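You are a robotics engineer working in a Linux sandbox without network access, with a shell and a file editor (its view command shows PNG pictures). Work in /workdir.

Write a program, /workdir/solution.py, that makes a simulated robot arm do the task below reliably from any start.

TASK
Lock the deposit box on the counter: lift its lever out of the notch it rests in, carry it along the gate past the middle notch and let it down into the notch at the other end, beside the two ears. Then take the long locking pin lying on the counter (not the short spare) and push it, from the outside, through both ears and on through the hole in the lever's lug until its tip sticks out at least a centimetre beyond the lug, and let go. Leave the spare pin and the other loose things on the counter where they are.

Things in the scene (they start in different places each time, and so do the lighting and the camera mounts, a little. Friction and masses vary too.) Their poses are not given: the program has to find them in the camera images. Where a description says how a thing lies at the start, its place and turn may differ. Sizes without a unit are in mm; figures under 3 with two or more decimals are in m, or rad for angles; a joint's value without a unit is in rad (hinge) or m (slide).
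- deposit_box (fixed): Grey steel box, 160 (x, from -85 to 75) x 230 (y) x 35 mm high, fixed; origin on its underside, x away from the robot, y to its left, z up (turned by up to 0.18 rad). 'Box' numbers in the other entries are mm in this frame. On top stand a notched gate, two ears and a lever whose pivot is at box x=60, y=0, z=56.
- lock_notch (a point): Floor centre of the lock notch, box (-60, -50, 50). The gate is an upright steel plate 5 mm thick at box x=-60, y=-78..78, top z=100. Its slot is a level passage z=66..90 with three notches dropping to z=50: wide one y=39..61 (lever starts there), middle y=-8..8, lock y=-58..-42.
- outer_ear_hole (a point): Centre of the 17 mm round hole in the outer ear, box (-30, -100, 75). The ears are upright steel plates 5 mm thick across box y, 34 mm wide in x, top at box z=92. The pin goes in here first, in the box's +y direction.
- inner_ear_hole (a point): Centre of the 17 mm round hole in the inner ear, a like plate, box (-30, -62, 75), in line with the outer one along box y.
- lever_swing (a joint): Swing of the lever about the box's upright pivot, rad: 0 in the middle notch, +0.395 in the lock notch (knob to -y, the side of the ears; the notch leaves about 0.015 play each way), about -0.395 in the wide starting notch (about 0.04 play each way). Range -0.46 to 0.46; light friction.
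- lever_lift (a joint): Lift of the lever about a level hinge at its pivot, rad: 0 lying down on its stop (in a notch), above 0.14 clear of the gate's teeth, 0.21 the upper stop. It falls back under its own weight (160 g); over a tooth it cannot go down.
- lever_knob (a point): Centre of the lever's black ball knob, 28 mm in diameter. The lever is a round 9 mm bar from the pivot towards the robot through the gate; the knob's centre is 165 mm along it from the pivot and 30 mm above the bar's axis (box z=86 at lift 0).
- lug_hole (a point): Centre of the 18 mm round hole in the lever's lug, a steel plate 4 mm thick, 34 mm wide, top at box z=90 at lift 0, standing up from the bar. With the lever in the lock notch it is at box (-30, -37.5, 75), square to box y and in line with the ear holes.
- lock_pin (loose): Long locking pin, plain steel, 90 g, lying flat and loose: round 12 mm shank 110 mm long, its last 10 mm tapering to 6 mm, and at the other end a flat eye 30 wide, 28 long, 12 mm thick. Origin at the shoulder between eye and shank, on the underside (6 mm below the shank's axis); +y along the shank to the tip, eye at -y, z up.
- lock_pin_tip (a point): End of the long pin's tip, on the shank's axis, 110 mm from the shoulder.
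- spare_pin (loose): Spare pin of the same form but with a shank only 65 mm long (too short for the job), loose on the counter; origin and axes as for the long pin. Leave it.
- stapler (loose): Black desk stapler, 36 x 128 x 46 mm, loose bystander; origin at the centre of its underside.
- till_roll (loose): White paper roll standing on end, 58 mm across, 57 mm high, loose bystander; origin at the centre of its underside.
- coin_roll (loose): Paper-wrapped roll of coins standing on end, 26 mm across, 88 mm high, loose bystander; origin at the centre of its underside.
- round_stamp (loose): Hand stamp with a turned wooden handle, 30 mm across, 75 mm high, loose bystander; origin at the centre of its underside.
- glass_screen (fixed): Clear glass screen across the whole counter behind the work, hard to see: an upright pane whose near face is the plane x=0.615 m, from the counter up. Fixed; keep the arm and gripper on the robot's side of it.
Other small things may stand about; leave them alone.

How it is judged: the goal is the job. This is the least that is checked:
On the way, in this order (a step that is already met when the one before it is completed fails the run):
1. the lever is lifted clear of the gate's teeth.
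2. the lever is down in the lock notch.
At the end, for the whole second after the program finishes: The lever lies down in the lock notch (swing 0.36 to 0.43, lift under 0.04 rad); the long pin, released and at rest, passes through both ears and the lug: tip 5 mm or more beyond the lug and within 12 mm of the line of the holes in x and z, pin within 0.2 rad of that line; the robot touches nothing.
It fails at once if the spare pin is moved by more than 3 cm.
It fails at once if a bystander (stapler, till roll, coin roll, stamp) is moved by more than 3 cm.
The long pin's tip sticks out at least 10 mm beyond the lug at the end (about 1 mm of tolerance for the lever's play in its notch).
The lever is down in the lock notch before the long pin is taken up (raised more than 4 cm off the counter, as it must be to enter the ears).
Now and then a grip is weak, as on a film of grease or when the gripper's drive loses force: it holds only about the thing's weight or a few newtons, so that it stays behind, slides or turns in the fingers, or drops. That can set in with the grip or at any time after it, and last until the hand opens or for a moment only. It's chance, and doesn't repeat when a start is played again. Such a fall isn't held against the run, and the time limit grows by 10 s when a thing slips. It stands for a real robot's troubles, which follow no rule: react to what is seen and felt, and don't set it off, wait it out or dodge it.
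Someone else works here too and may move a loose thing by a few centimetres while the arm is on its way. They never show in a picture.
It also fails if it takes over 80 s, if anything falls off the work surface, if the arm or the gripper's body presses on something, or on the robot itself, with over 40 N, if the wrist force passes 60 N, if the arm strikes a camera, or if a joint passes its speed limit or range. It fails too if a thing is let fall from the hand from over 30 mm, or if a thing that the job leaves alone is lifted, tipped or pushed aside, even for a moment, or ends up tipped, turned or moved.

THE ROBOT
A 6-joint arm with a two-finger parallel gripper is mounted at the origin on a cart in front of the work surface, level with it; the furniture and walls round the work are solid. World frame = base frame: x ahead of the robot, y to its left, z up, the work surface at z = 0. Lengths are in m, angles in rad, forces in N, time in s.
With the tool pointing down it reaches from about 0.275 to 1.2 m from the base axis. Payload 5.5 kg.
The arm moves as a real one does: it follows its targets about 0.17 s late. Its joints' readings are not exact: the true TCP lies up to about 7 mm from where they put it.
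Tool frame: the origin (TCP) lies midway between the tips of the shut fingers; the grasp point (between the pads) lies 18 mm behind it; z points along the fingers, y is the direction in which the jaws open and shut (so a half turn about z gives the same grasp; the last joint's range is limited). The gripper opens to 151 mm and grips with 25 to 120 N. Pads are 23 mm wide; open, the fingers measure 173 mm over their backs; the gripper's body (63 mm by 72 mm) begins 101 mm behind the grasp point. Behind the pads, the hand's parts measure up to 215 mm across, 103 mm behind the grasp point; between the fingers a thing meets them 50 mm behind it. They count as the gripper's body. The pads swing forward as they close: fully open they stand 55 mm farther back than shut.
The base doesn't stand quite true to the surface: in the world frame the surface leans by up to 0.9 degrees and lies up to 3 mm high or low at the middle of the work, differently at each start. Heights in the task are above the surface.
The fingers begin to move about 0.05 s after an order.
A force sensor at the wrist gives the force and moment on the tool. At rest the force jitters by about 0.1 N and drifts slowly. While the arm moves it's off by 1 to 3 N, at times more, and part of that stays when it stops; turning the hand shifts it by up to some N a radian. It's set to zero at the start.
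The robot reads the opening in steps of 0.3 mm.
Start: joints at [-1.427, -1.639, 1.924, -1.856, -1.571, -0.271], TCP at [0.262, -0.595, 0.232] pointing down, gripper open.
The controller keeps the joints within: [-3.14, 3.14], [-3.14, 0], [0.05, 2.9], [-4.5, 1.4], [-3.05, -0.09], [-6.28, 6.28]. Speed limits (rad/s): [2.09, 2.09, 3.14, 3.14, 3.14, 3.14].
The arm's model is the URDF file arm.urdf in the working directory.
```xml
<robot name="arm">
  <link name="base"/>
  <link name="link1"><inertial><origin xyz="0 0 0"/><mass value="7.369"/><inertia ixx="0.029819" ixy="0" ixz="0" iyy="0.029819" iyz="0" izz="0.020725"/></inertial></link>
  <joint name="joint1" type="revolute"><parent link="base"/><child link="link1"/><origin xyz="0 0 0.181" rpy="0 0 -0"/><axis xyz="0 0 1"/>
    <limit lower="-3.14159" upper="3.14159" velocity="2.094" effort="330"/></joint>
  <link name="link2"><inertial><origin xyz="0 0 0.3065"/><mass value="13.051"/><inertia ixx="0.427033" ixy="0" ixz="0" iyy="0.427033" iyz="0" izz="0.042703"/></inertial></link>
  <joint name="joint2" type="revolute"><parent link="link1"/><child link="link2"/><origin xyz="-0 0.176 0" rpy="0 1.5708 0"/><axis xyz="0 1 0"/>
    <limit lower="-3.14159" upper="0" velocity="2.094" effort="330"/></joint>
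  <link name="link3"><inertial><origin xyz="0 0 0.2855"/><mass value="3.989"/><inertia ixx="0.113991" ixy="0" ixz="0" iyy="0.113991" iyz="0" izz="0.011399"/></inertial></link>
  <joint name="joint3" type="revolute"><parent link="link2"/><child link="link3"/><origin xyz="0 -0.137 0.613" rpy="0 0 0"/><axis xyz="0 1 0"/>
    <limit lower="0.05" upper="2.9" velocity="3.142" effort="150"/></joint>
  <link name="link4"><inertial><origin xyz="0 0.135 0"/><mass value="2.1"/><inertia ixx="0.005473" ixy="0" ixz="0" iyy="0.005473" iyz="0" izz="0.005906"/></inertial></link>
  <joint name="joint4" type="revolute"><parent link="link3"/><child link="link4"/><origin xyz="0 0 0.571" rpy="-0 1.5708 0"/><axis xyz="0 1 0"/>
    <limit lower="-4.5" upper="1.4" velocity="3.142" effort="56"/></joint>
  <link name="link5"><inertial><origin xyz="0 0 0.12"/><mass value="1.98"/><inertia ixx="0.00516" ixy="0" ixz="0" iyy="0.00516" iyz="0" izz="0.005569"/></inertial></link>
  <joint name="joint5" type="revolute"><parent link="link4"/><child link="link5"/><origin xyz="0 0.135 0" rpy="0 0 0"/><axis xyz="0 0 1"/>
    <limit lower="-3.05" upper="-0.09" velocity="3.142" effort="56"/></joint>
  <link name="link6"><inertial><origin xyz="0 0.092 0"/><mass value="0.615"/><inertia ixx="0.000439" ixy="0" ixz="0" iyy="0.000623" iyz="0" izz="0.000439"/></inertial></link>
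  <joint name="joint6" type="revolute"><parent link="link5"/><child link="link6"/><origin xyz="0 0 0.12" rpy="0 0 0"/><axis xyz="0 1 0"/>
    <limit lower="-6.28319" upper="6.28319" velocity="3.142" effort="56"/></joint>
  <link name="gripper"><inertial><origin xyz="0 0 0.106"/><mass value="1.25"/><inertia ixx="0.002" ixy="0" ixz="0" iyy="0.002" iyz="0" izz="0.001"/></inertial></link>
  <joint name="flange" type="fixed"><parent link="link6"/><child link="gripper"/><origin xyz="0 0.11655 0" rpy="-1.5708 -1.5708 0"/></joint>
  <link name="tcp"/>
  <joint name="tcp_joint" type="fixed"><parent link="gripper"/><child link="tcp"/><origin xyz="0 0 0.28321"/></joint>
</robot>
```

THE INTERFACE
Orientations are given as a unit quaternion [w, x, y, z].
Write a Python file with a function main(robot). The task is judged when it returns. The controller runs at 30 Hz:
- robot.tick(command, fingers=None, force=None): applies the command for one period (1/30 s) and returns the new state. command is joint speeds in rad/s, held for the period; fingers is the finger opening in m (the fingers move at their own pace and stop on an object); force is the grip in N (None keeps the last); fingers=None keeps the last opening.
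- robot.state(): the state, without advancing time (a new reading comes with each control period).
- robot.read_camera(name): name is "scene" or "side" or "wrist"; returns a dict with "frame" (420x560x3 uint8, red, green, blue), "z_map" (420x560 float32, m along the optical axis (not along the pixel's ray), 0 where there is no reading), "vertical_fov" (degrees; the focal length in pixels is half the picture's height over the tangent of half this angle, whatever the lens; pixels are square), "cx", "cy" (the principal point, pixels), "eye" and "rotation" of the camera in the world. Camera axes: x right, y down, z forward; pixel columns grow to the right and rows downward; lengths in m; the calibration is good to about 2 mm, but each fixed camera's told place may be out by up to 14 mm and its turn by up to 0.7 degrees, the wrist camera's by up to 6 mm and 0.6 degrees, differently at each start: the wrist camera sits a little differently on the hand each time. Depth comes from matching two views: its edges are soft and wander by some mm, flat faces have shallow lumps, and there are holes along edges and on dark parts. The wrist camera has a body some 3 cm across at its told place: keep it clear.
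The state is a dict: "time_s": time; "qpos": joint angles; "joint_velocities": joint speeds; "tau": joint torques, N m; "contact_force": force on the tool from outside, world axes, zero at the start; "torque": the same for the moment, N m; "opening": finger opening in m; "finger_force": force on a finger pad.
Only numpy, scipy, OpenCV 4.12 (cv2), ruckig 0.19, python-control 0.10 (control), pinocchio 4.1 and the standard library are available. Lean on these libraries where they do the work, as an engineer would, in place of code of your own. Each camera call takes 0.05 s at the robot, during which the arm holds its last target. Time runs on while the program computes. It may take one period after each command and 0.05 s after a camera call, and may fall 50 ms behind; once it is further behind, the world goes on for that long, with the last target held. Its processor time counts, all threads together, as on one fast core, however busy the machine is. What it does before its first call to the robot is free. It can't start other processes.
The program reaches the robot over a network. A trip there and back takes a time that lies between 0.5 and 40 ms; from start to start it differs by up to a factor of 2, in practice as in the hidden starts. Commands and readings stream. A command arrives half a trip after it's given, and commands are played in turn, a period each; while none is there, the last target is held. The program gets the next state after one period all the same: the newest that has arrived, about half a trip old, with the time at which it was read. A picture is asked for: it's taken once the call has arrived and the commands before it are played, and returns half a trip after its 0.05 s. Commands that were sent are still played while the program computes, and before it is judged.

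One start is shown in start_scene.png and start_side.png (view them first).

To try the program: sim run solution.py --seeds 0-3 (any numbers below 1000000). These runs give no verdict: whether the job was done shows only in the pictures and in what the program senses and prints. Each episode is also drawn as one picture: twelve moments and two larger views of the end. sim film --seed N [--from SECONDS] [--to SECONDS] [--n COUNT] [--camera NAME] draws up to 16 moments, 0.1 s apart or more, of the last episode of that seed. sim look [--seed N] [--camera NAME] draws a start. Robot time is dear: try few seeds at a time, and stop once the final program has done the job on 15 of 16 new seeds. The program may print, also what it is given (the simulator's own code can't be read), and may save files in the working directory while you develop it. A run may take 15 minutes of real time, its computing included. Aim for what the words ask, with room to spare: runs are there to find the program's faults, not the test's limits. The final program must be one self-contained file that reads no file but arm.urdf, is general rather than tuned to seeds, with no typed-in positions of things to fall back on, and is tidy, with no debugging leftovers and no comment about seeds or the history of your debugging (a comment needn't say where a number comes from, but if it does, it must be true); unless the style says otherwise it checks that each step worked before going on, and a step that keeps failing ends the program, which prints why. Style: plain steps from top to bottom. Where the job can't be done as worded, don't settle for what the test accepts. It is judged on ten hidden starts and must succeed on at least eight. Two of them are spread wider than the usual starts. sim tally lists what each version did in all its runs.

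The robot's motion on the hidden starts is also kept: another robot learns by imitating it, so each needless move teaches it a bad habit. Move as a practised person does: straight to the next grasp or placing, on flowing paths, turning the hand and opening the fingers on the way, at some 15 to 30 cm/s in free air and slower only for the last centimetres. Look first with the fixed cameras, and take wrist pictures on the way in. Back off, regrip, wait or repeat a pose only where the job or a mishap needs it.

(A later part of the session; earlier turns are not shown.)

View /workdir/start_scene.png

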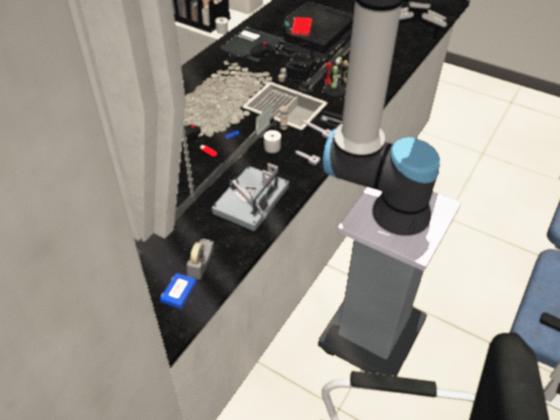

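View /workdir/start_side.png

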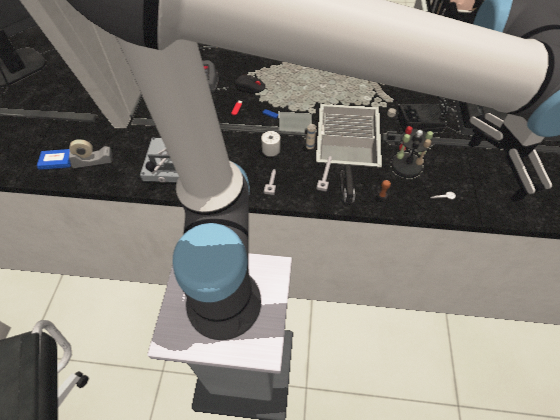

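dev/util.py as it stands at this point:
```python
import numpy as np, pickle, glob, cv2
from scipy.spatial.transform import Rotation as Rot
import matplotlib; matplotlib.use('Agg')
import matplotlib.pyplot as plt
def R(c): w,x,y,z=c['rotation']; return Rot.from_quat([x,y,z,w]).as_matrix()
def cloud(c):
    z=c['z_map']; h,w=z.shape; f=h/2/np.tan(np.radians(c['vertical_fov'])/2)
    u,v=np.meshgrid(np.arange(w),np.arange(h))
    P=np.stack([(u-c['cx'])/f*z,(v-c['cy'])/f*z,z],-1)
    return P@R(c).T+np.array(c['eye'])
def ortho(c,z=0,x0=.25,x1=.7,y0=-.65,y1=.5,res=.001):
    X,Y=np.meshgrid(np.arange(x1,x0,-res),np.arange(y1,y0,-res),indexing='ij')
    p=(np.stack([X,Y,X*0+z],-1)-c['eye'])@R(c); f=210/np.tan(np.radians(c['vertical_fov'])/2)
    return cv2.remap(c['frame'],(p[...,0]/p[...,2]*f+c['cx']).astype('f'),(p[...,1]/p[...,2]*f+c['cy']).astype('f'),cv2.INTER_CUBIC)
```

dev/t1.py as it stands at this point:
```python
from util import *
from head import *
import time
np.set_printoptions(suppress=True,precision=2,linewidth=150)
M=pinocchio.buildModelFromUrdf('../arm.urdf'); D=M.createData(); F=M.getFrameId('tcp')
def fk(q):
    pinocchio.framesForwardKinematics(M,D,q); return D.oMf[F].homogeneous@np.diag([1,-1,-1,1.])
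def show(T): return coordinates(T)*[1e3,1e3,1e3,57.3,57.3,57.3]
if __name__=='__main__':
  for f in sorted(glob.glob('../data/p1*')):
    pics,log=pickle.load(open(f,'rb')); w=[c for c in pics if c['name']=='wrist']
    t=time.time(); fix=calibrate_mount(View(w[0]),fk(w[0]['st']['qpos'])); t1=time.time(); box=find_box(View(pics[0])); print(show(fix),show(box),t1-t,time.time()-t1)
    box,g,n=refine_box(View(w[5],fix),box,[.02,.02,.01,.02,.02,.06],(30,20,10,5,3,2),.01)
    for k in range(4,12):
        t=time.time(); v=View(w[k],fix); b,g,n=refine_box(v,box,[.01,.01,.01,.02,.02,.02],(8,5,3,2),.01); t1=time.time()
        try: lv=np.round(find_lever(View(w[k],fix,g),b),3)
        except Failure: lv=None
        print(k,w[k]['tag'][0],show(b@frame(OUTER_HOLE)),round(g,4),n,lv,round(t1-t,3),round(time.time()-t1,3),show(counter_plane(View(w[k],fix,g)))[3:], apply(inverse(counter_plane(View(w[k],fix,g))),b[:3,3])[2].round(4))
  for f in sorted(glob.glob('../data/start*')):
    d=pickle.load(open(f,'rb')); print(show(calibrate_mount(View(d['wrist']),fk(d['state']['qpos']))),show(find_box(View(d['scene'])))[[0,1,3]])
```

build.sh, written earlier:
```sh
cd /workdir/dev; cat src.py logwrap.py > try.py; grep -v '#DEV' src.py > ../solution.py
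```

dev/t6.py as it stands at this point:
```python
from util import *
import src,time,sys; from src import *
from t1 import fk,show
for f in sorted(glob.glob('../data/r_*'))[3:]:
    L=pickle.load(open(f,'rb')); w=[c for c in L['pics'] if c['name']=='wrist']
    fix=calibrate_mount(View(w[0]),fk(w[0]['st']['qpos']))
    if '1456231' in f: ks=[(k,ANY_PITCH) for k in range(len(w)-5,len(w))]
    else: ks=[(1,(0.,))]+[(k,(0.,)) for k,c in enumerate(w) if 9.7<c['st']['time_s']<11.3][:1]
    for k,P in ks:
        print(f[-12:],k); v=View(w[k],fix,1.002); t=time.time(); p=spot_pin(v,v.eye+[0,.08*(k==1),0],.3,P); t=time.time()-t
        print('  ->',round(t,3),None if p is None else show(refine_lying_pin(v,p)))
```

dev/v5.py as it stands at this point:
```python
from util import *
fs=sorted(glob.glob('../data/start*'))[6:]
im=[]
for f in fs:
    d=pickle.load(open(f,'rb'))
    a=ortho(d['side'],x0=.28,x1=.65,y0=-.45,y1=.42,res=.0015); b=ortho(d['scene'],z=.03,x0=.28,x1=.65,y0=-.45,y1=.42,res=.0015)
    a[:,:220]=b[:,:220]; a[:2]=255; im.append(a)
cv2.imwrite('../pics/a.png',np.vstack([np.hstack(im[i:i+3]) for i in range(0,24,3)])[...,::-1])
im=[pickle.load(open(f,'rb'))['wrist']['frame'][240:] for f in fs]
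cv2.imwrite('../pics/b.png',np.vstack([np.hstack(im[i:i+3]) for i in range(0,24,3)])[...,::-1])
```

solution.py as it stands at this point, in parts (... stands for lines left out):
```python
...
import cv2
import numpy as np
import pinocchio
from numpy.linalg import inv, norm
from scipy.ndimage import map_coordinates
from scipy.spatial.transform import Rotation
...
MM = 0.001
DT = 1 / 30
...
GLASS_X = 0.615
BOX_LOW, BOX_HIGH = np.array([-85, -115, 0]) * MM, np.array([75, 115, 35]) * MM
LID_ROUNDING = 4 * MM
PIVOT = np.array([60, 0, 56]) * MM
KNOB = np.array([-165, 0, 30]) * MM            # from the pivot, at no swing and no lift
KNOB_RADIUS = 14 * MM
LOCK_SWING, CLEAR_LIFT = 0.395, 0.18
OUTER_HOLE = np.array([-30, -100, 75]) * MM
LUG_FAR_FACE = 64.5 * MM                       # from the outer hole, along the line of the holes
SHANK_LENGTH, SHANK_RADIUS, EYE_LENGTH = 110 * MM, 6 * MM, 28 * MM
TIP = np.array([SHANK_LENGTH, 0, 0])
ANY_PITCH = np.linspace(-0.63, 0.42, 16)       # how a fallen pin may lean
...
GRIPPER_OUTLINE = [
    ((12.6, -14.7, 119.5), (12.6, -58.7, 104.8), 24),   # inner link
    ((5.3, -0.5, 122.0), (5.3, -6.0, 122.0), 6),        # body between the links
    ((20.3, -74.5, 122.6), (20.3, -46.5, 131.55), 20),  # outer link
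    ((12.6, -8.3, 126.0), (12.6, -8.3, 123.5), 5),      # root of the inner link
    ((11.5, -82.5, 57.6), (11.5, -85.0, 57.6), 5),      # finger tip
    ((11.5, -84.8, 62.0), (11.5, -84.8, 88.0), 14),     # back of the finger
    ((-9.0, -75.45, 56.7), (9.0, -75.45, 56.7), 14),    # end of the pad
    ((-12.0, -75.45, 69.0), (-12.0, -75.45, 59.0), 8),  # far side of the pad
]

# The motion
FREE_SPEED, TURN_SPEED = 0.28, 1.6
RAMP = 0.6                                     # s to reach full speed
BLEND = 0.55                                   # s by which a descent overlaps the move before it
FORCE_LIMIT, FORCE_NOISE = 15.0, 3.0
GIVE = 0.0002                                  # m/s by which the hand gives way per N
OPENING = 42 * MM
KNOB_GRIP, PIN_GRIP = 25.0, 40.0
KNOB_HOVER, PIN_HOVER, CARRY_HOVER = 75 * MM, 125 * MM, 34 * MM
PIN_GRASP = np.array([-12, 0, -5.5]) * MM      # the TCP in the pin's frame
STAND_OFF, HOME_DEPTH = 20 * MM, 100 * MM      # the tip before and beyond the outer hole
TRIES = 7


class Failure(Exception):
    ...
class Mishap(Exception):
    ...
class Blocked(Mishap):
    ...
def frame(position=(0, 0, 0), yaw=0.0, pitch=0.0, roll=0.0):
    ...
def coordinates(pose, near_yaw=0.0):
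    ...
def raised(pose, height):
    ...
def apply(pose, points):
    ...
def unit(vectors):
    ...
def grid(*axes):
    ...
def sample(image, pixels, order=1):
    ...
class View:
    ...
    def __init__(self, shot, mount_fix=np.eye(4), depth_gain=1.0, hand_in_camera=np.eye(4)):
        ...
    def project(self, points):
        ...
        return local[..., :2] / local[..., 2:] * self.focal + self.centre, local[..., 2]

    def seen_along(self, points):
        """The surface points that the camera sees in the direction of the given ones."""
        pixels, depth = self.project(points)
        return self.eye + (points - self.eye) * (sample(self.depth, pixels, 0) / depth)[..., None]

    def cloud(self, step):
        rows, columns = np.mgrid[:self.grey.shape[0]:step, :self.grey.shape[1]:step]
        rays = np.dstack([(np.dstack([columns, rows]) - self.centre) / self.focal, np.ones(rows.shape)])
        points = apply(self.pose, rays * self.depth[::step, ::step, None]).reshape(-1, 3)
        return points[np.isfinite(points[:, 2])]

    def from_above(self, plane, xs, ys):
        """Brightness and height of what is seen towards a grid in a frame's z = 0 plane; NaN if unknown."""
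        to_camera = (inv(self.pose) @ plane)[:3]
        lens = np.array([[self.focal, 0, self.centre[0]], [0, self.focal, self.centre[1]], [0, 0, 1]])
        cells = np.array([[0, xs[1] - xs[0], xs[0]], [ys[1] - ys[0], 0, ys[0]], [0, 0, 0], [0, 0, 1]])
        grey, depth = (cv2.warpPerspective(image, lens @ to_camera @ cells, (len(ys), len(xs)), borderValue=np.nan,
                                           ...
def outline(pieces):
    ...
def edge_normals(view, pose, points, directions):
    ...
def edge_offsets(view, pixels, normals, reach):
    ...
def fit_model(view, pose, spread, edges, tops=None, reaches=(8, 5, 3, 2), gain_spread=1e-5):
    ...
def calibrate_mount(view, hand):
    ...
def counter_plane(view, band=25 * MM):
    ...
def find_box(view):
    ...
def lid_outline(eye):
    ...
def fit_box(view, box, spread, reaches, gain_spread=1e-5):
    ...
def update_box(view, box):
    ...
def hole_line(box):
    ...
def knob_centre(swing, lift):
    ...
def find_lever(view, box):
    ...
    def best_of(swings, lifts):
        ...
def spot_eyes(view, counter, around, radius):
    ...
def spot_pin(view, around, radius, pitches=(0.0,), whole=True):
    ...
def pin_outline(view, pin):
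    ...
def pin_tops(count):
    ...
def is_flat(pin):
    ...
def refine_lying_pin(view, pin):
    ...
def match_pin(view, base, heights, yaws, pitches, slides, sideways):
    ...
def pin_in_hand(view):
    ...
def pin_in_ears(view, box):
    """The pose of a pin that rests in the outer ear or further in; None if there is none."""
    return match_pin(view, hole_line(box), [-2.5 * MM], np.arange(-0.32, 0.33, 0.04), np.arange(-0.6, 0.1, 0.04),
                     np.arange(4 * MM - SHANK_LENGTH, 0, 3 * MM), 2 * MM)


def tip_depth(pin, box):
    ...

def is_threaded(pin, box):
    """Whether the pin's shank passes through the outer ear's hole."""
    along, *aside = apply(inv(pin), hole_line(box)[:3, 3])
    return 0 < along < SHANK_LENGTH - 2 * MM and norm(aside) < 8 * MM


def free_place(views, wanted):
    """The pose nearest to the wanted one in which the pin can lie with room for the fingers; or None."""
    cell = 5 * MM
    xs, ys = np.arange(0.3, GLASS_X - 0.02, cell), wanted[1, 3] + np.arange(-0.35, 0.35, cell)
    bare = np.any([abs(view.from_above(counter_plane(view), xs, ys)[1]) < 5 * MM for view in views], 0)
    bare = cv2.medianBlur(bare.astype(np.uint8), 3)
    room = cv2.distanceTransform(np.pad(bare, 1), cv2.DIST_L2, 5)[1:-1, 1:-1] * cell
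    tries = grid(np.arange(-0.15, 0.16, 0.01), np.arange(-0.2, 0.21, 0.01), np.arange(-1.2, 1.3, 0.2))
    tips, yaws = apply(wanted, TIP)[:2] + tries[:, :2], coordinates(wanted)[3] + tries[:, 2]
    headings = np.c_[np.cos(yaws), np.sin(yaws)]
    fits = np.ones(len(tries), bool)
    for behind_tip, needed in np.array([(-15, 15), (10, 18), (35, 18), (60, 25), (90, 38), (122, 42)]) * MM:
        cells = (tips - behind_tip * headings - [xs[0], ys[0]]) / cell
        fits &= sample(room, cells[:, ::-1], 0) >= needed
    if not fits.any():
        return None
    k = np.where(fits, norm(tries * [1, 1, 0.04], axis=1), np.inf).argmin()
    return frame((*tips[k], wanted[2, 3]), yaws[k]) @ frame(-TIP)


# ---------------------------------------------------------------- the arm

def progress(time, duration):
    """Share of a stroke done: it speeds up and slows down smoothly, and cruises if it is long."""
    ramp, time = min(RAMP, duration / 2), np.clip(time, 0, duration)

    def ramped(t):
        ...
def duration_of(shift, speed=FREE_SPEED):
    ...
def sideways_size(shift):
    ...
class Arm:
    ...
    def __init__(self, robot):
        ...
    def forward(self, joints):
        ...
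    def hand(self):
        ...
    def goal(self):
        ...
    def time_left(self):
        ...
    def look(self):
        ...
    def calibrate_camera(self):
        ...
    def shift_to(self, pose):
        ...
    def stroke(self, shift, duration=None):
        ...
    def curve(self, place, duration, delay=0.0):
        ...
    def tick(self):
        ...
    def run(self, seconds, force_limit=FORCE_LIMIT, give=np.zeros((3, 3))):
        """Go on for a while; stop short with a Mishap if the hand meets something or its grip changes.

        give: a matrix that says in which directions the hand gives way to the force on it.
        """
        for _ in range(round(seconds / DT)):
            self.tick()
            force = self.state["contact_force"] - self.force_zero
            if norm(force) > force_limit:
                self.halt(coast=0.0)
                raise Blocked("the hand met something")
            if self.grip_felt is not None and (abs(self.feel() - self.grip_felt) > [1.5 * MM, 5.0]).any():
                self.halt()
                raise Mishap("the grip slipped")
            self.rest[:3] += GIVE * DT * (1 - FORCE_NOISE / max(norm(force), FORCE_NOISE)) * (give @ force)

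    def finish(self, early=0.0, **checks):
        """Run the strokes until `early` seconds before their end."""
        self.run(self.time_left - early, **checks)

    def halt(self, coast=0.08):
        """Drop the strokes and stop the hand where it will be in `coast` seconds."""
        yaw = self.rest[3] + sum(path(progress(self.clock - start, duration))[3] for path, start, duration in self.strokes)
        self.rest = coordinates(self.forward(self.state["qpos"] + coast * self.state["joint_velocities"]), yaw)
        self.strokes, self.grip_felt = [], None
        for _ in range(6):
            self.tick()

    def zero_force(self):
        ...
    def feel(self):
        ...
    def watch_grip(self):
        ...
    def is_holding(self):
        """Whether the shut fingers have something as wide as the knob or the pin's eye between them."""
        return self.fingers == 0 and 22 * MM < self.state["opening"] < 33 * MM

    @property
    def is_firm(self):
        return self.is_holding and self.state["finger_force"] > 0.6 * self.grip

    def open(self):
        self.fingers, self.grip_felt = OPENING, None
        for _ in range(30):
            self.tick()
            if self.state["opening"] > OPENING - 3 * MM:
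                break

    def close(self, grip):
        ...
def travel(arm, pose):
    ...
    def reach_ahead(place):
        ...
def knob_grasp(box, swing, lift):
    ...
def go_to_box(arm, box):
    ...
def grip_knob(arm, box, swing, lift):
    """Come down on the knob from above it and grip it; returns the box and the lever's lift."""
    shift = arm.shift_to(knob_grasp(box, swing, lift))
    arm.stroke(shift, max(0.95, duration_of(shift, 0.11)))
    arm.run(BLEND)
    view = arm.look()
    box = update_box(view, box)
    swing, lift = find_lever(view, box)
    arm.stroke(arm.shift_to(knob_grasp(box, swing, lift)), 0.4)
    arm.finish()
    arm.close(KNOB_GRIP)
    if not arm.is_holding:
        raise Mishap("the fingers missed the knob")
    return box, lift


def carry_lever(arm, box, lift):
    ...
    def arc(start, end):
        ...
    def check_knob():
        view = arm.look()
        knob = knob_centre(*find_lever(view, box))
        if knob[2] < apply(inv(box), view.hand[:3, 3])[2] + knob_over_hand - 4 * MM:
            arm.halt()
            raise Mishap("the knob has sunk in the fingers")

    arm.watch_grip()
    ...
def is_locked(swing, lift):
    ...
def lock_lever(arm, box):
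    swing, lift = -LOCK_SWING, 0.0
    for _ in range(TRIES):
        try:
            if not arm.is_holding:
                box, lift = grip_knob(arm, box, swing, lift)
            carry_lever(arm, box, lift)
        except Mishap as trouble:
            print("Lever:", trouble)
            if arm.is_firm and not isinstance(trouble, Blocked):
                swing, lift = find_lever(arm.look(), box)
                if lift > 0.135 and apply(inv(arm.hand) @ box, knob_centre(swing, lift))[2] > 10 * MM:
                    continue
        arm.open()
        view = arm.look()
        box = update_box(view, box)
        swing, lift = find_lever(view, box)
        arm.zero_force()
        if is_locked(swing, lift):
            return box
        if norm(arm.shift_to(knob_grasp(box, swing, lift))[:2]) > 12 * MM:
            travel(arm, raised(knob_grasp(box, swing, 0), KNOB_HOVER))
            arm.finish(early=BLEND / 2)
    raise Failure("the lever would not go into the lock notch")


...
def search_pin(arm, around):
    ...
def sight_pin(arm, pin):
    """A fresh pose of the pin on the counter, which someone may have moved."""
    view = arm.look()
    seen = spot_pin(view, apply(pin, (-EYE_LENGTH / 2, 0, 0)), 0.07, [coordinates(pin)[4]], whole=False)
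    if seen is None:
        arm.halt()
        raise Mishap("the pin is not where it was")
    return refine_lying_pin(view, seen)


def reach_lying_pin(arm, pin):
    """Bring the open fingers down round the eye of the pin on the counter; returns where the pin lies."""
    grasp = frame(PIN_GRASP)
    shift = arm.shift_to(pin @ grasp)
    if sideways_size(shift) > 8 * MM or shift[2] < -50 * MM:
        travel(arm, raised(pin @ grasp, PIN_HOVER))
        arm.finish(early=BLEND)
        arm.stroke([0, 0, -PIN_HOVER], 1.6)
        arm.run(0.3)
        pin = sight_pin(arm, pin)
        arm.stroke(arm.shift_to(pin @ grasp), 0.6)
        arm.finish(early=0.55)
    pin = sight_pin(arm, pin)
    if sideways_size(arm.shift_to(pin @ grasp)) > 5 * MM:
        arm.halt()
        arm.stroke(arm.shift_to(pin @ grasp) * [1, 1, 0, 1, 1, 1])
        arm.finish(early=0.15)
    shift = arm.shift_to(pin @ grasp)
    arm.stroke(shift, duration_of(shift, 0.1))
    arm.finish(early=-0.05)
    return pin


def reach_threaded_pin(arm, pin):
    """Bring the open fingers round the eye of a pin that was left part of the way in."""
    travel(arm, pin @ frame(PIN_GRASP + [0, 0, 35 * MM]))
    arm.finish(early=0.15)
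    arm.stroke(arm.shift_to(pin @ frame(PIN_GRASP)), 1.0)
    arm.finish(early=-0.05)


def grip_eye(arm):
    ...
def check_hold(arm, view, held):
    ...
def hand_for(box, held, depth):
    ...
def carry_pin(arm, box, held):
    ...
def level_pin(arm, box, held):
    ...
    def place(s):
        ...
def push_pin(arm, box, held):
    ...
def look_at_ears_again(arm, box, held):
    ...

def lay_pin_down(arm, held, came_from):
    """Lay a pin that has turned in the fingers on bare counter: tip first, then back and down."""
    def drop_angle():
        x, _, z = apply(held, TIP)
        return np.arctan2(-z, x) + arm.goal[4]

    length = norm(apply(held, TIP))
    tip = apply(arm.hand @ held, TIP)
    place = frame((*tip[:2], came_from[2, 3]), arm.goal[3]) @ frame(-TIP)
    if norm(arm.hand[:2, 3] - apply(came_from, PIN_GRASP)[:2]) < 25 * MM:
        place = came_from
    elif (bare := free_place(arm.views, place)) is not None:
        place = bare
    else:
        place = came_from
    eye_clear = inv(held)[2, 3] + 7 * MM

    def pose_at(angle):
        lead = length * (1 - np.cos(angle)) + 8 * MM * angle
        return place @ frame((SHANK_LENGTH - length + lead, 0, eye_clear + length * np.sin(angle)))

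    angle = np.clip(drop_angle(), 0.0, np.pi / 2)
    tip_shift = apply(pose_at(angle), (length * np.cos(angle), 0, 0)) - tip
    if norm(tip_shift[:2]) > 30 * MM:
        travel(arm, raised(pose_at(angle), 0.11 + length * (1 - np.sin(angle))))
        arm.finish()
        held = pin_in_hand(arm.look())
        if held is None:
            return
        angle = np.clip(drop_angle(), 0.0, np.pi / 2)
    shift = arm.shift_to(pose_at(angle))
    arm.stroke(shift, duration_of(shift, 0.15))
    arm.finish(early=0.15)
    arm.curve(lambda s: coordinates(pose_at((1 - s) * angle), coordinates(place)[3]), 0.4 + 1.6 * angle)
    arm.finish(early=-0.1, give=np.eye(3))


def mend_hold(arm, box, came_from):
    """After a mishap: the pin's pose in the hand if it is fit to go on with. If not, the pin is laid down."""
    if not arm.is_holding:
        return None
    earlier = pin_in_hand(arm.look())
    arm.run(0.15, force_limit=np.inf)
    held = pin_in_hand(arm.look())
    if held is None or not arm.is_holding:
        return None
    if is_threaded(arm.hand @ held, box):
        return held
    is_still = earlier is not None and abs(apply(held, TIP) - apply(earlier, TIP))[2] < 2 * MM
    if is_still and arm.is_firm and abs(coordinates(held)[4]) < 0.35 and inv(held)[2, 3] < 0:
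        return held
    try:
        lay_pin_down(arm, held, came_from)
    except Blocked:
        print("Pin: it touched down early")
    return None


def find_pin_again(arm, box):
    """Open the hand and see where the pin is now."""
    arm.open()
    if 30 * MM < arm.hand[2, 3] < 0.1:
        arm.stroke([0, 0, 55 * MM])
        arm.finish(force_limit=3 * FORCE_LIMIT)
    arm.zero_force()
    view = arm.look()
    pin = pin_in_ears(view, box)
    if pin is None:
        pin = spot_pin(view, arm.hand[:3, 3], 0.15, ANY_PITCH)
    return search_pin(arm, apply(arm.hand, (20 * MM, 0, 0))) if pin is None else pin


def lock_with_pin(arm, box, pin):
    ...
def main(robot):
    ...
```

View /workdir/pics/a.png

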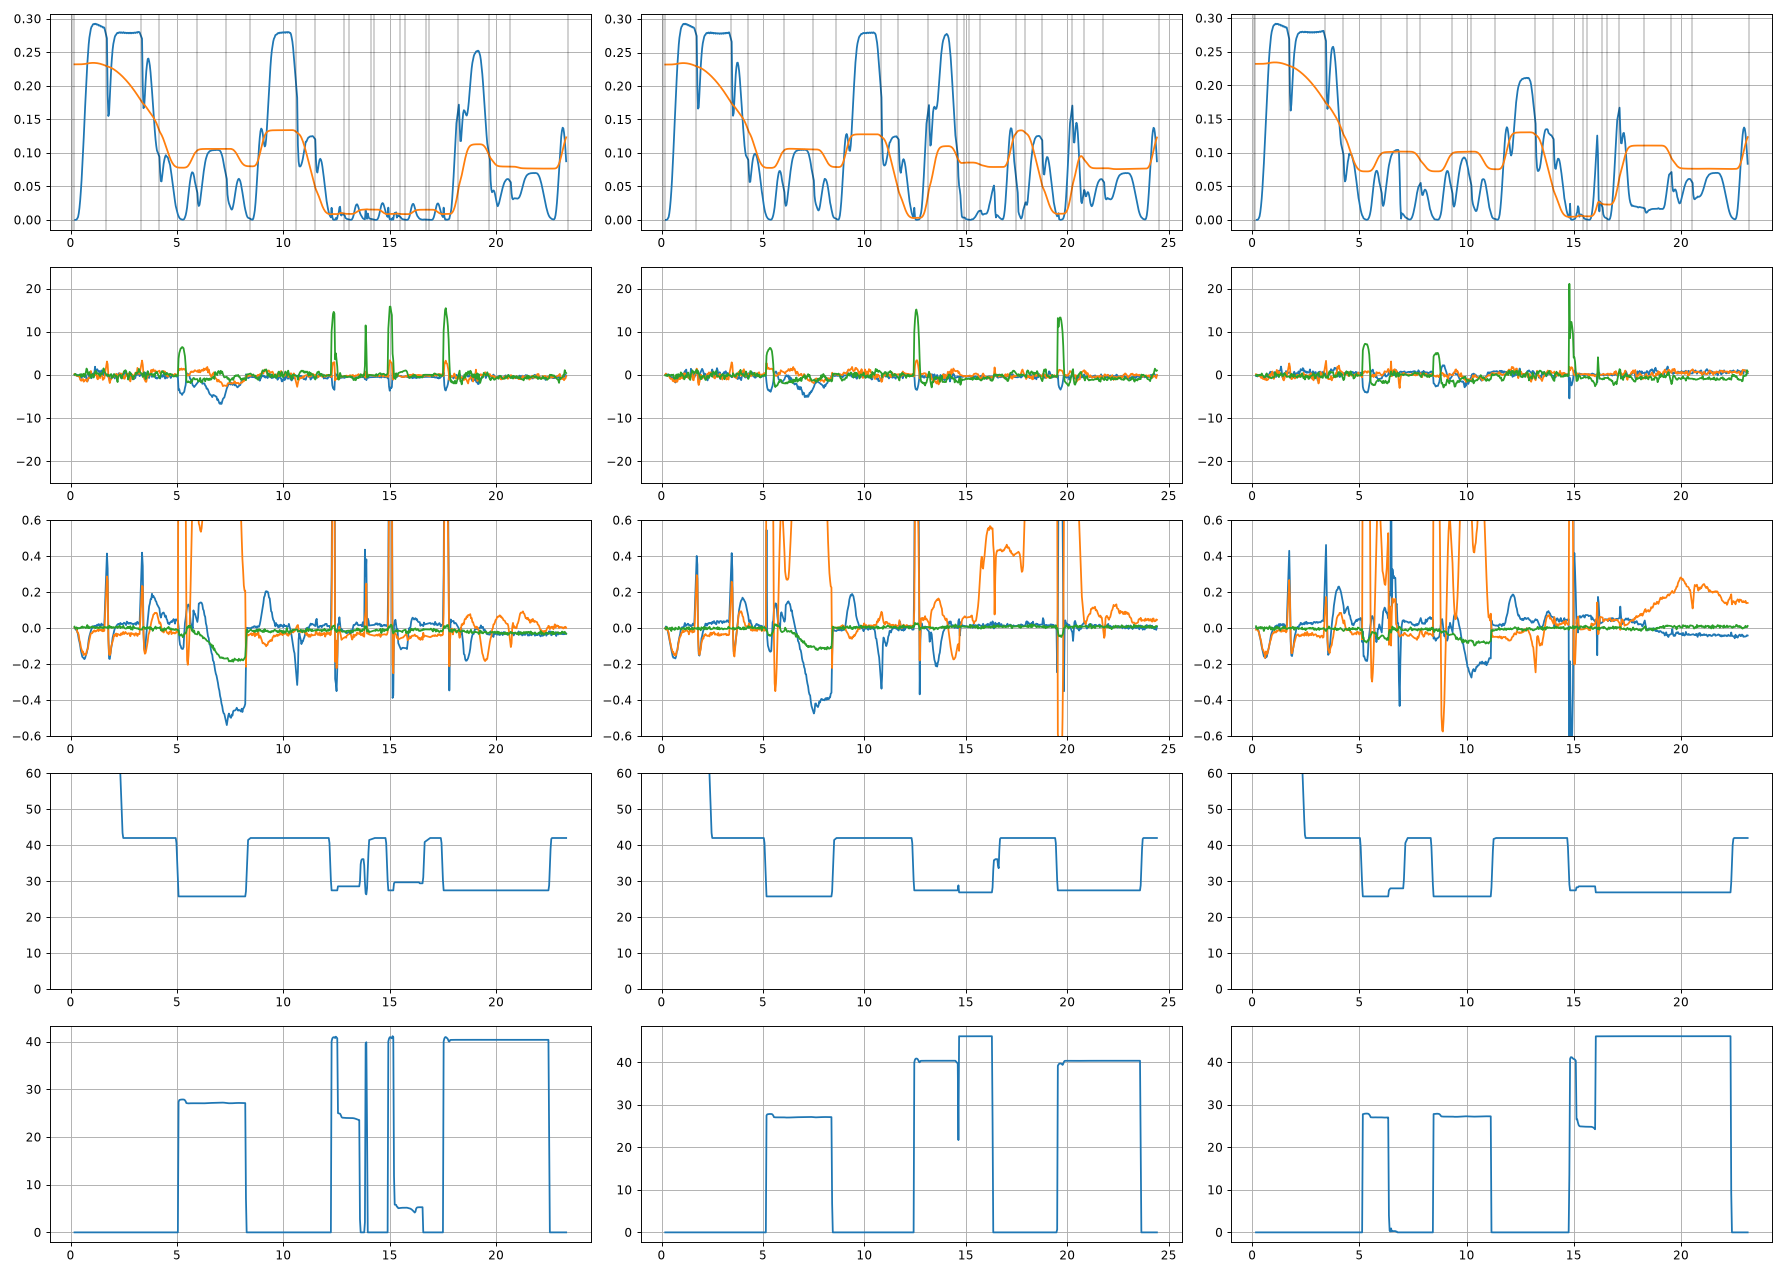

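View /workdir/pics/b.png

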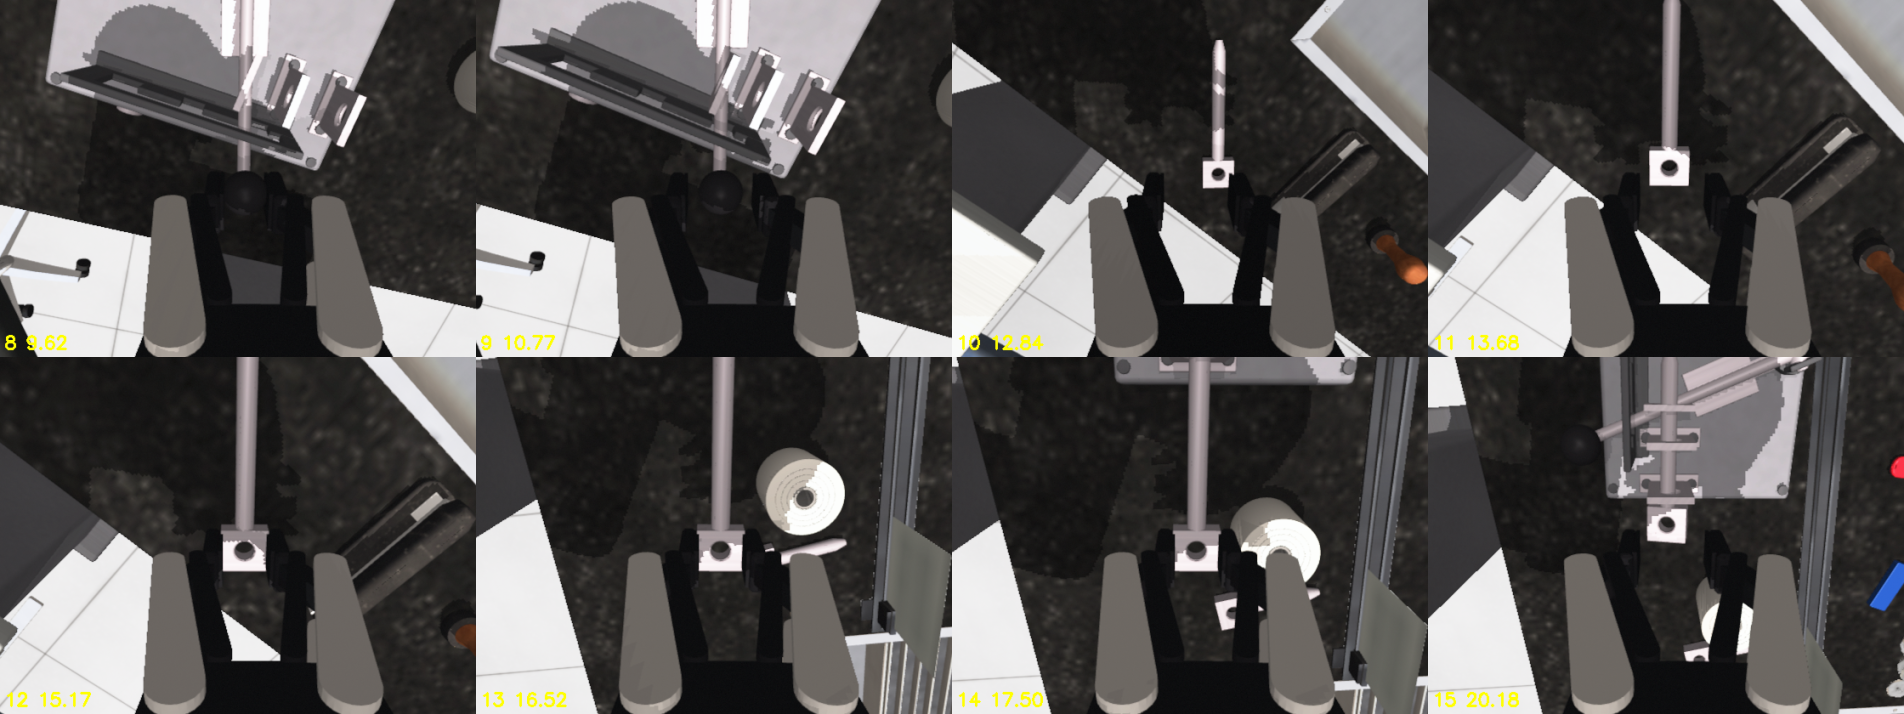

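```bash
cd /workdir/dev; python3 - <<'E'
s=open('src.py').read()
def rep(a,b):
    global s
    assert s.count(a)==1,(s.count(a),a); s=s.replace(a,b)
def between(a,b,new):
    global s
    i=s.index(a); j=s.index(b); s=s[:i]+new+s[j:]
rep("OPENING = 42 * MM\n","OPENING, SHANK_OPENING = 42 * MM, 24 * MM\n")
rep("TRIES = 7","TRIES = 8")
rep('''    def cloud(self, step):
        rows, columns = np.mgrid[:self.grey.shape[0]:step, :self.grey.shape[1]:step]
        rays = np.dstack([(np.dstack([columns, rows]) - self.centre) / self.focal, np.ones(rows.shape)])
        points = apply(self.pose, rays * self.depth[::step, ::step, None]).reshape(-1, 3)
        return points[np.isfinite(points[:, 2])]
''','''    def cloud(self, step):
        """World points of every step-th pixel, without those on the soft edges between surfaces."""
        jump = cv2.morphologyEx(np.nan_to_num(self.depth), cv2.MORPH_GRADIENT, np.ones((3, 3)))
        rows, columns = np.multiply(np.nonzero((jump < 0.03 * self.depth)[::step, ::step]), step)
        rays = np.c_[(np.c_[columns, rows] - self.centre) / self.focal, np.ones(len(rows))]
        return apply(self.pose, rays * self.depth[rows, columns, None])
''')
rep("np.arange(4 * MM - SHANK_LENGTH, 0, 3 * MM), 2 * MM)","np.arange(4 * MM - SHANK_LENGTH, 0, 3 * MM), 0.3 * MM)")
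between("def free_place(","# ---------------------------------------------------------------- the arm",'''def has_room(view, hand, opening):
    """Whether the open fingers can come down to a pose without meeting anything that the view shows."""
    points = view.cloud(2)
    points = points[apply(inv(view.hand), points)[:, 2] < -5 * MM]
    x, y, z = apply(inv(hand), points).T / MM
    gap = opening / 2 / MM
    half_depth, thickness = np.where(z < 58, 15, 24), np.interp(z, [38, 42, 56, 60], [13, 21, 21, 36])
    met = (z > 6) & (abs(x) < half_depth) & (abs(y) < gap + thickness) & ((abs(y) > gap - 1) | (z > 25))
    print('room', met.sum())  #DEV
    return met.sum() < 10


def free_place(views, tip, yaw):
    """The pin lying flat on bare counter, with room for the fingers, nearest to a tip and yaw; or None."""
    cell = 5 * MM
    xs, ys = np.arange(0.3, GLASS_X - 0.02, cell), tip[1] + np.arange(-0.35, 0.35, cell)
    counters = [counter_plane(view) for view in views]
    bare = np.any([abs(view.from_above(counter, xs, ys)[1]) < 5 * MM for view, counter in zip(views, counters)], 0)
    bare = cv2.medianBlur(bare.astype(np.uint8), 3)
    room = cv2.distanceTransform(np.pad(bare, 1), cv2.DIST_L2, 5)[1:-1, 1:-1] * cell
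    tries = grid(np.arange(-0.15, 0.16, 0.01), np.arange(-0.2, 0.21, 0.01), np.arange(-1.2, 1.3, 0.2))
    tips, yaws = tip[:2] + tries[:, :2], yaw + tries[:, 2]
    headings = np.c_[np.cos(yaws), np.sin(yaws)]
    fits = np.ones(len(tries), bool)
    for behind_tip, needed in np.array([(-10, 15), (10, 20), (35, 25), (60, 30), (90, 40), (122, 48)]) * MM:
        cells = (tips - behind_tip * headings - [xs[0], ys[0]]) / cell
        fits &= sample(room, cells[:, ::-1], 0) >= needed
    if not fits.any():
        return None
    k = np.where(fits, norm(tries * [1, 1, 0.08], axis=1), np.inf).argmin()
    return counters[-1] @ frame((*tips[k], SHANK_RADIUS), yaws[k]) @ frame(-TIP)


''')
rep("self.halt(coast=0.0)","self.halt(coast=0.0, retreat=2 * MM * unit(force))")
rep('''    def halt(self, coast=0.08):
        """Drop the strokes and stop the hand where it will be in `coast` seconds."""''','''    def halt(self, coast=0.08, retreat=(0, 0, 0)):
        """Drop the strokes and stop the hand where it will be in `coast` seconds, shifted by `retreat`."""''')
rep('''        self.strokes, self.grip_felt = [], None
''','''        self.rest[:3] += retreat
        self.strokes, self.grip_felt = [], None
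''')
rep("> 0.6 * self.grip","> 0.85 * self.grip")
rep('''    def open(self):
        self.fingers, self.grip_felt = OPENING, None''','''    def open(self, width=OPENING):
        self.fingers, self.grip_felt = width, None''')
rep('''["opening"] > OPENING - 3 * MM''','''["opening"] > width - 3 * MM''')
between("def reach_lying_pin(","def reach_threaded_pin(",'''def come_down(arm, pose):
    """From a standstill: line the fingers up with a pose, then lower them to it."""
    arm.stroke(arm.shift_to(pose) * [1, 1, 0, 1, 1, 1])
    arm.finish(early=0.15)
    shift = arm.shift_to(pose)
    arm.stroke(shift, duration_of(shift, 0.1))
    arm.finish(early=-0.05)


def shift_pin_clear(arm, pin):
    """Take a pin whose eye is hemmed in by its shank and put it on bare counter; returns where."""
    grasps = [frame((along, 0, 1 * MM - SHANK_RADIUS)) for along in np.arange(25, 90, 15) * MM]
    grasp = next((grasp for grasp in grasps if has_room(arm.views[-1], pin @ grasp, SHANK_OPENING)), None)
    place = free_place(arm.views, apply(pin, TIP), coordinates(pin)[3])
    if grasp is None or place is None:
        raise Failure("there is no room to take the pin without touching other things")
    arm.fingers = SHANK_OPENING
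    come_down(arm, pin @ grasp)
    arm.close(PIN_GRIP)
    if not 5 * MM < arm.state["opening"] < 15 * MM:
        raise Mishap("the fingers missed the pin's shank")
    travel(arm, raised(place @ grasp, 20 * MM))
    arm.finish(early=0.2, force_limit=2 * FORCE_LIMIT)
    arm.stroke([0, 0, -16 * MM], 0.6)
    arm.finish(early=-0.05)
    arm.open(SHANK_OPENING)
    return place


def reach_lying_pin(arm, pin):
    """Bring the open fingers down round the eye of the pin on the counter; returns where the pin lies."""
    grasp = frame(PIN_GRASP)
    shift = arm.shift_to(pin @ grasp)
    if sideways_size(shift) > 8 * MM or shift[2] < -30 * MM:
        travel(arm, raised(pin @ grasp, PIN_HOVER))
        arm.finish(early=BLEND)
        arm.fingers = OPENING
        arm.stroke([0, 0, -PIN_HOVER], 1.6)
        arm.run(0.3)
        pin = sight_pin(arm, pin)
        if not has_room(arm.views[-1], pin @ grasp, OPENING):
            print("Pin: no room for the fingers beside its eye")
            arm.halt()
            raise PinShifted(shift_pin_clear(arm, pin))
        arm.stroke(arm.shift_to(pin @ grasp), 0.6)
        arm.finish(early=0.55)
    pin = sight_pin(arm, pin)
    shift = arm.shift_to(pin @ grasp)
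    if sideways_size(shift) > 5 * MM:
        arm.halt()
        come_down(arm, pin @ grasp)
    else:
        arm.stroke(shift, duration_of(shift, 0.1))
        arm.finish(early=-0.05)
    return pin


''')
rep('''            print("Pin: no room for the fingers beside its eye")
            arm.halt()
            raise PinShifted(shift_pin_clear(arm, pin))
''','''            arm.halt()
            shift_pin_clear(arm, pin)
            raise Mishap("it had to be shifted to make room for the fingers")
''')
rep('''put it on bare counter; returns where."""''','''put it on bare counter."""''')
rep('''    arm.open(SHANK_OPENING)
    return place
''','''    arm.open(SHANK_OPENING)
    arm.stroke([0, 0, 0.11])
    arm.finish()
''')
rep('''    if not arm.is_holding:
        raise Mishap("the fingers missed the pin's eye")''','''    if not arm.is_firm:
        raise Mishap("the fingers have no firm hold of its eye")''')
between("    length = norm(apply(held, TIP))","    eye_clear =",'''    length, tip = norm(apply(held, TIP)), apply(arm.hand @ held, TIP)
    is_near = norm(arm.hand[:2, 3] - apply(came_from, PIN_GRASP)[:2]) < 25 * MM
    place = None if is_near else free_place(arm.views, tip, arm.goal[3])
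    place = came_from if place is None else place
''')
rep("raised(pose_at(angle), 0.11 + length * (1 - np.sin(angle)))","raised(pose_at(angle), 0.1)")
between("def mend_hold(","def find_pin_again(",'''def mend_hold(arm, box, came_from):
    """After a mishap: the pin's pose in the hand if it is fit to go on with. If not, the pin is laid down."""
    held = pin_in_hand(arm.look()) if arm.is_holding else None
    if held is None or is_threaded(arm.hand @ held, box):
        return held
    if arm.is_firm and abs(coordinates(held)[4]) < 0.3 and inv(held)[2, 3] < 0:
        earlier, held = held, pin_in_hand(arm.look())
        if held is None or abs(apply(held, TIP) - apply(earlier, TIP))[2] < 2 * MM:
            return held
    if (arm.hand @ held)[2, 3] > came_from[2, 3] + 10 * MM:
        try:
            lay_pin_down(arm, held, came_from)
        except Blocked:
            print("Pin: it touched down early")
    return None


''')
rep("apply(inv(arm.hand) @ box, knob_centre(swing, lift))[2] > 10 * MM:\n                    continue","apply(inv(arm.hand) @ box, knob_centre(swing, lift))[2] > 10 * MM:\n                    continue")
open('src.py','w').write(s)
E
sh build.sh
cat > t7.py <<'E'
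from util import *
import src,time,sys; from src import *
from t1 import fk,show
for f in sorted(glob.glob('../data/r_*'))[3:]:
    L=pickle.load(open(f,'rb')); w=[c for c in L['pics'] if c['name']=='wrist']
    H=fk(w[0]['st']['qpos']); fix=calibrate_mount(View(w[0]),H); X=inv(View(w[0],fix).pose)@H
    for k,c in enumerate(w):
        if c['st']['time_s']>9 and c['st']['opening']>.04 and .1<fk(c['st']['qpos'])[2,3]<.15:
            src.print=lambda *a:None
            v=View(c,fix,1.002,X); p=spot_pin(v,v.hand[:3,3],.12,whole=False)
            if p is None: continue
            p=refine_lying_pin(v,p); src.print=lambda *a:print(a[1],end=' ')
            t=time.time();has_room(v,p@frame(PIN_GRASP),OPENING);t=time.time()-t
            for o in (.052,.07,.1): has_room(v,p@frame(PIN_GRASP),o)
            for a in (.025,.055,.085): has_room(v,p@frame((a,0,-.005)),.024)
            print(f[-12:],k,round(t,3))
src.print=lambda *a:None
for f in sorted(glob.glob('../data/start*')):
    d=pickle.load(open(f,'rb')); print(show(find_box(View(d['scene'])))[[0,1,3]],end=' ')
E
OMP_NUM_THREADS=1 python3 t7.py
```

```text
0 0 0 0 0 0 0 94083197.pkl 6 0.006
0 0 0 0 0 0 0 71271068.pkl 5 0.004
0 5 34 156 0 0 0 72843385.pkl 5 0.006
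0 0 0 0 0 0 0 97796164.pkl 6 0.004
0 0 0 0 0 0 0 81682752.pkl 5 0.006
0 0 0 0 0 0 0 64420626.pkl 5 0.004
0 0 0 0 0 0 0 84632004.pkl 7 0.004
0 0 0 0 0 0 0 27801519.pkl 7 0.004
0 0 0 0 0 0 0 09871144.pkl 7 0.004
0 0 1 1 0 0 0 05091856.pkl 7 0.004
0 0 0 15 0 0 0 51200483.pkl 7 0.004
0 0 0 0 0 0 0 66113229.pkl 7 0.005
0 0 0 0 0 0 0 66113229.pkl 8 0.005
0 0 0 0 0 0 0 66113229.pkl 9 0.004
0 0 0 0 0 0 0 27681270.pkl 7 0.004
0 0 0 0 0 0 0 31523921.pkl 7 0.004
0 0 0 12 0 0 0 14623400.pkl 10 0.004
0 0 0 0 0 0 0 79190969.pkl 7 0.005
0 0 0 0 0 0 0 42267308.pkl 7 0.004
0 0 0 1 0 0 0 29650201.pkl 10 0.004
0 0 0 0 0 0 0 91934378.pkl 10 0.004
[428.66 288.89   9.17] [440.93 251.06 -13.75] [477.33 240.18   2.29] [496.96 275.67  -6.87] [460.8  279.38  -6.88] [521.11 203.96  -2.29] [481.26 248.42   6.88] [473.12 252.44   4.58] [476.97 207.89  -2.29] [485.1  223.64  -6.88] [469.07 219.59  -6.88] [485.17 147.06  -9.17] [481.35 239.17  -6.88] [473.16 215.66  -4.58] [437.15 316.87   9.17] [425.02 247.29 -11.46] [469.19 239.99  -2.29] [469.12 191.82  -2.29] [465.2  195.37  -9.17] [477.04 295.54  -6.88] [433.41 227.98   2.29] [485.02 279.45  -6.88] [485.2  215.36  -6.88] [428.97 212.19   2.29] [449.14 312.11   0.  ] [453.07 255.92   0.  ] [489.15 316.42   4.58] [501.24 175.98  -2.29] [444.98 251.3   -9.17] [473.37 271.54  -2.29]
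```

```bash
cd /workdir/dev; cat > inj2.sh <<'E'
# usage: inj2.sh name seed  < extra code
cd /workdir/dev; sed -E "s/^( *)print\('(match|spot|pin|eye|ray|lever)'.*#DEV/\1pass/" src.py > inj_$1.py; cat logwrap.py - >> inj_$1.py; cd ..; sim run dev/inj_$1.py --seeds $2 > dev/out_$1.txt 2>&1
E
drop(){ cat <<F
_I={'t0':None,'arm':None}
_push=push_pin
def push_pin(arm,*a):
    if _I['t0'] is None: _I['t0']=arm.state['time_s']
    return _push(arm,*a)
def _inject(st,fingers,force,L):
    if _I['t0'] and fingers==0 and $1<st['time_s']-_I['t0']<$1+.3: return .036,force
    return fingers,force
F
}
drop 1.75 | sh inj2.sh h 7; drop 1.35 | sh inj2.sh i 5
sh inj2.sh j 4 <<'F'
_room=has_room; _n=[0]
def has_room(v,h,o):
    _n[0]+=1
    return _room(v,h,o) and _n[0]>1
F
sh inj2.sh k 6 <<'F'
_ll=lock_lever
def lock_lever(arm,box): return _ll(arm,box)@frame((.007,0,0))
F
tail -n 60 out_[hijk].txt
```

```text
==> out_h.txt <==
seed 7: ran (23.85 s, 0.12 s of it while the program computed)
  peaks (forces smoothed over 0.04 s; joint_speed as a share of its limit): {'wrist_N': 15.13, 'joint_speed': 0.34}
  printed:
    3.42 box 471.0 108.3 82.6 84.2 -0.5 -0.5 1.0029 88
    4.24 box 471.2 109.0 83.5 84.2 -0.6 -0.6 81
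    8.59 box 470.6 107.6 83.1 84.1 -0.5 -0.6 74
    10.81 room 0
    13.15 held 12.6 0.0 5.4 0.1 0.2 0.0
    14.57 held 12.7 0.0 5.5 0.1 0.4 -0.0
    15.55 held 12.4 0.0 5.0 0.1 -0.1 0.0
    15.55 box 470.8 106.5 81.5 84.2 -0.5 -0.6 40
    16.55 Pin: the grip slipped
    17.52 end -63.3 -2.1 -12.4 2.2 -8.4 0.0 -0.018964584919581334
    22.47 end -6.0 -0.1 -3.3 -0.0 0.1 -0.0 0.039499467042778805
    22.47 Locked: the pin's tip stands 39 mm beyond the lug.
    22.47 r_1799221992869913435
seed 7 drawn, picture: /workdir/pics/film_58_7.png
1 run

==> out_i.txt <==
seed 5: stopped at 18.60 s: the force at the wrist passed 60 N (18.6 s, 0.08 s of it while the program computed)
  peaks (forces smoothed over 0.04 s; joint_speed as a share of its limit): {'wrist_N': 61.94, 'joint_speed': 0.35}
  printed:
    3.34 box 478.2 95.2 80.2 85.4 -0.3 -0.3 1.0043 98
    4.16 box 478.6 95.6 81.7 85.4 -0.4 -0.4 80
    8.49 box 478.1 94.1 80.9 85.3 -0.4 -0.3 72
    10.57 room 0
    12.90 held 12.6 -0.0 5.4 0.0 0.2 -0.0
    14.24 held 12.7 -0.0 5.4 0.0 0.4 0.0
    15.22 held 12.4 -0.0 5.0 0.0 -0.0 0.0
    15.22 box 478.4 94.1 79.2 85.3 -0.4 -0.3 2
    15.85 Pin: the grip slipped
    16.85 end -113.2 -1.3 -62.9 0.9 -15.8 -0.0 -0.08059963973293065
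    17.33 room 4
seed 5 drawn, picture: /workdir/pics/film_59_5.png
1 run

==> out_j.txt <==
seed 4: ran (26.87 s, 0.12 s of it while the program computed)
  peaks (forces smoothed over 0.04 s; joint_speed as a share of its limit): {'wrist_N': 15.6, 'joint_speed': 0.47}
  printed:
    3.64 box 433.4 162.4 82.2 81.2 0.4 0.1 1.0071 100
    4.45 box 433.5 163.2 83.1 81.2 0.3 0.1 81
    8.76 box 433.1 161.8 82.9 81.1 0.4 0.0 72
    11.07 room 0
    11.27 room 0
    16.40 Pin: it had to be shifted to make room for the fingers
    16.74 end -77.9 -48.8 -70.6 151.5 -0.0 0.1 0.09060178397387142
    17.28 room 0
    19.57 held 11.8 -0.0 4.7 -0.0 -0.1 -0.0
    20.64 held 11.9 0.0 5.1 -0.0 0.2 -0.0
    21.85 held 11.9 -0.0 5.2 -0.0 0.2 -0.0
    22.82 held 11.7 -0.0 4.9 0.0 0.0 -0.0
    22.82 box 433.3 160.4 81.0 81.2 0.4 0.0 40
    25.50 end -12.5 -0.6 -2.9 2.3 0.5 -0.0 0.03303661439033777
    25.50 Locked: the pin's tip stands 33 mm beyond the lug.
    25.50 r_1799222074822197111
seed 4 drawn, picture: /workdir/pics/film_60_4.png
1 run

==> out_k.txt <==
seed 6: ran (24.58 s, 0.06 s of it while the program computed)
  peaks (forces smoothed over 0.04 s; joint_speed as a share of its limit): {'wrist_N': 39.57, 'joint_speed': 0.35}
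  printed:
    3.33 box 432.7 86.9 83.4 87.3 0.3 0.2 1.0027 103
    4.14 box 433.5 87.5 84.1 87.2 0.1 0.2 82
    8.43 box 433.1 86.4 83.7 87.3 0.4 0.2 73
    10.62 room 0
    12.95 held 12.6 0.0 5.1 0.0 0.1 0.0
    14.40 held 12.8 0.0 5.2 0.1 -0.0 0.0
    15.37 Pin: the hand met something
    15.45 held 12.5 0.1 5.0 0.1 -0.0 0.0
    15.53 held 12.7 0.0 5.2 0.1 0.3 -0.0
    19.51 held 12.8 0.0 5.1 0.0 0.2 0.0
    20.49 held 12.8 0.0 5.3 0.0 0.4 0.0
    20.49 box 433.0 85.6 81.8 87.2 0.7 0.2 38
    23.21 end -11.3 -1.2 -2.0 -0.3 -0.2 0.0 0.034200953708477116
    23.21 Locked: the pin's tip stands 33 mm beyond the lug.
    23.21 r_1799222117788865044
seed 6 drawn, picture: /workdir/pics/film_61_6.png
1 run
```

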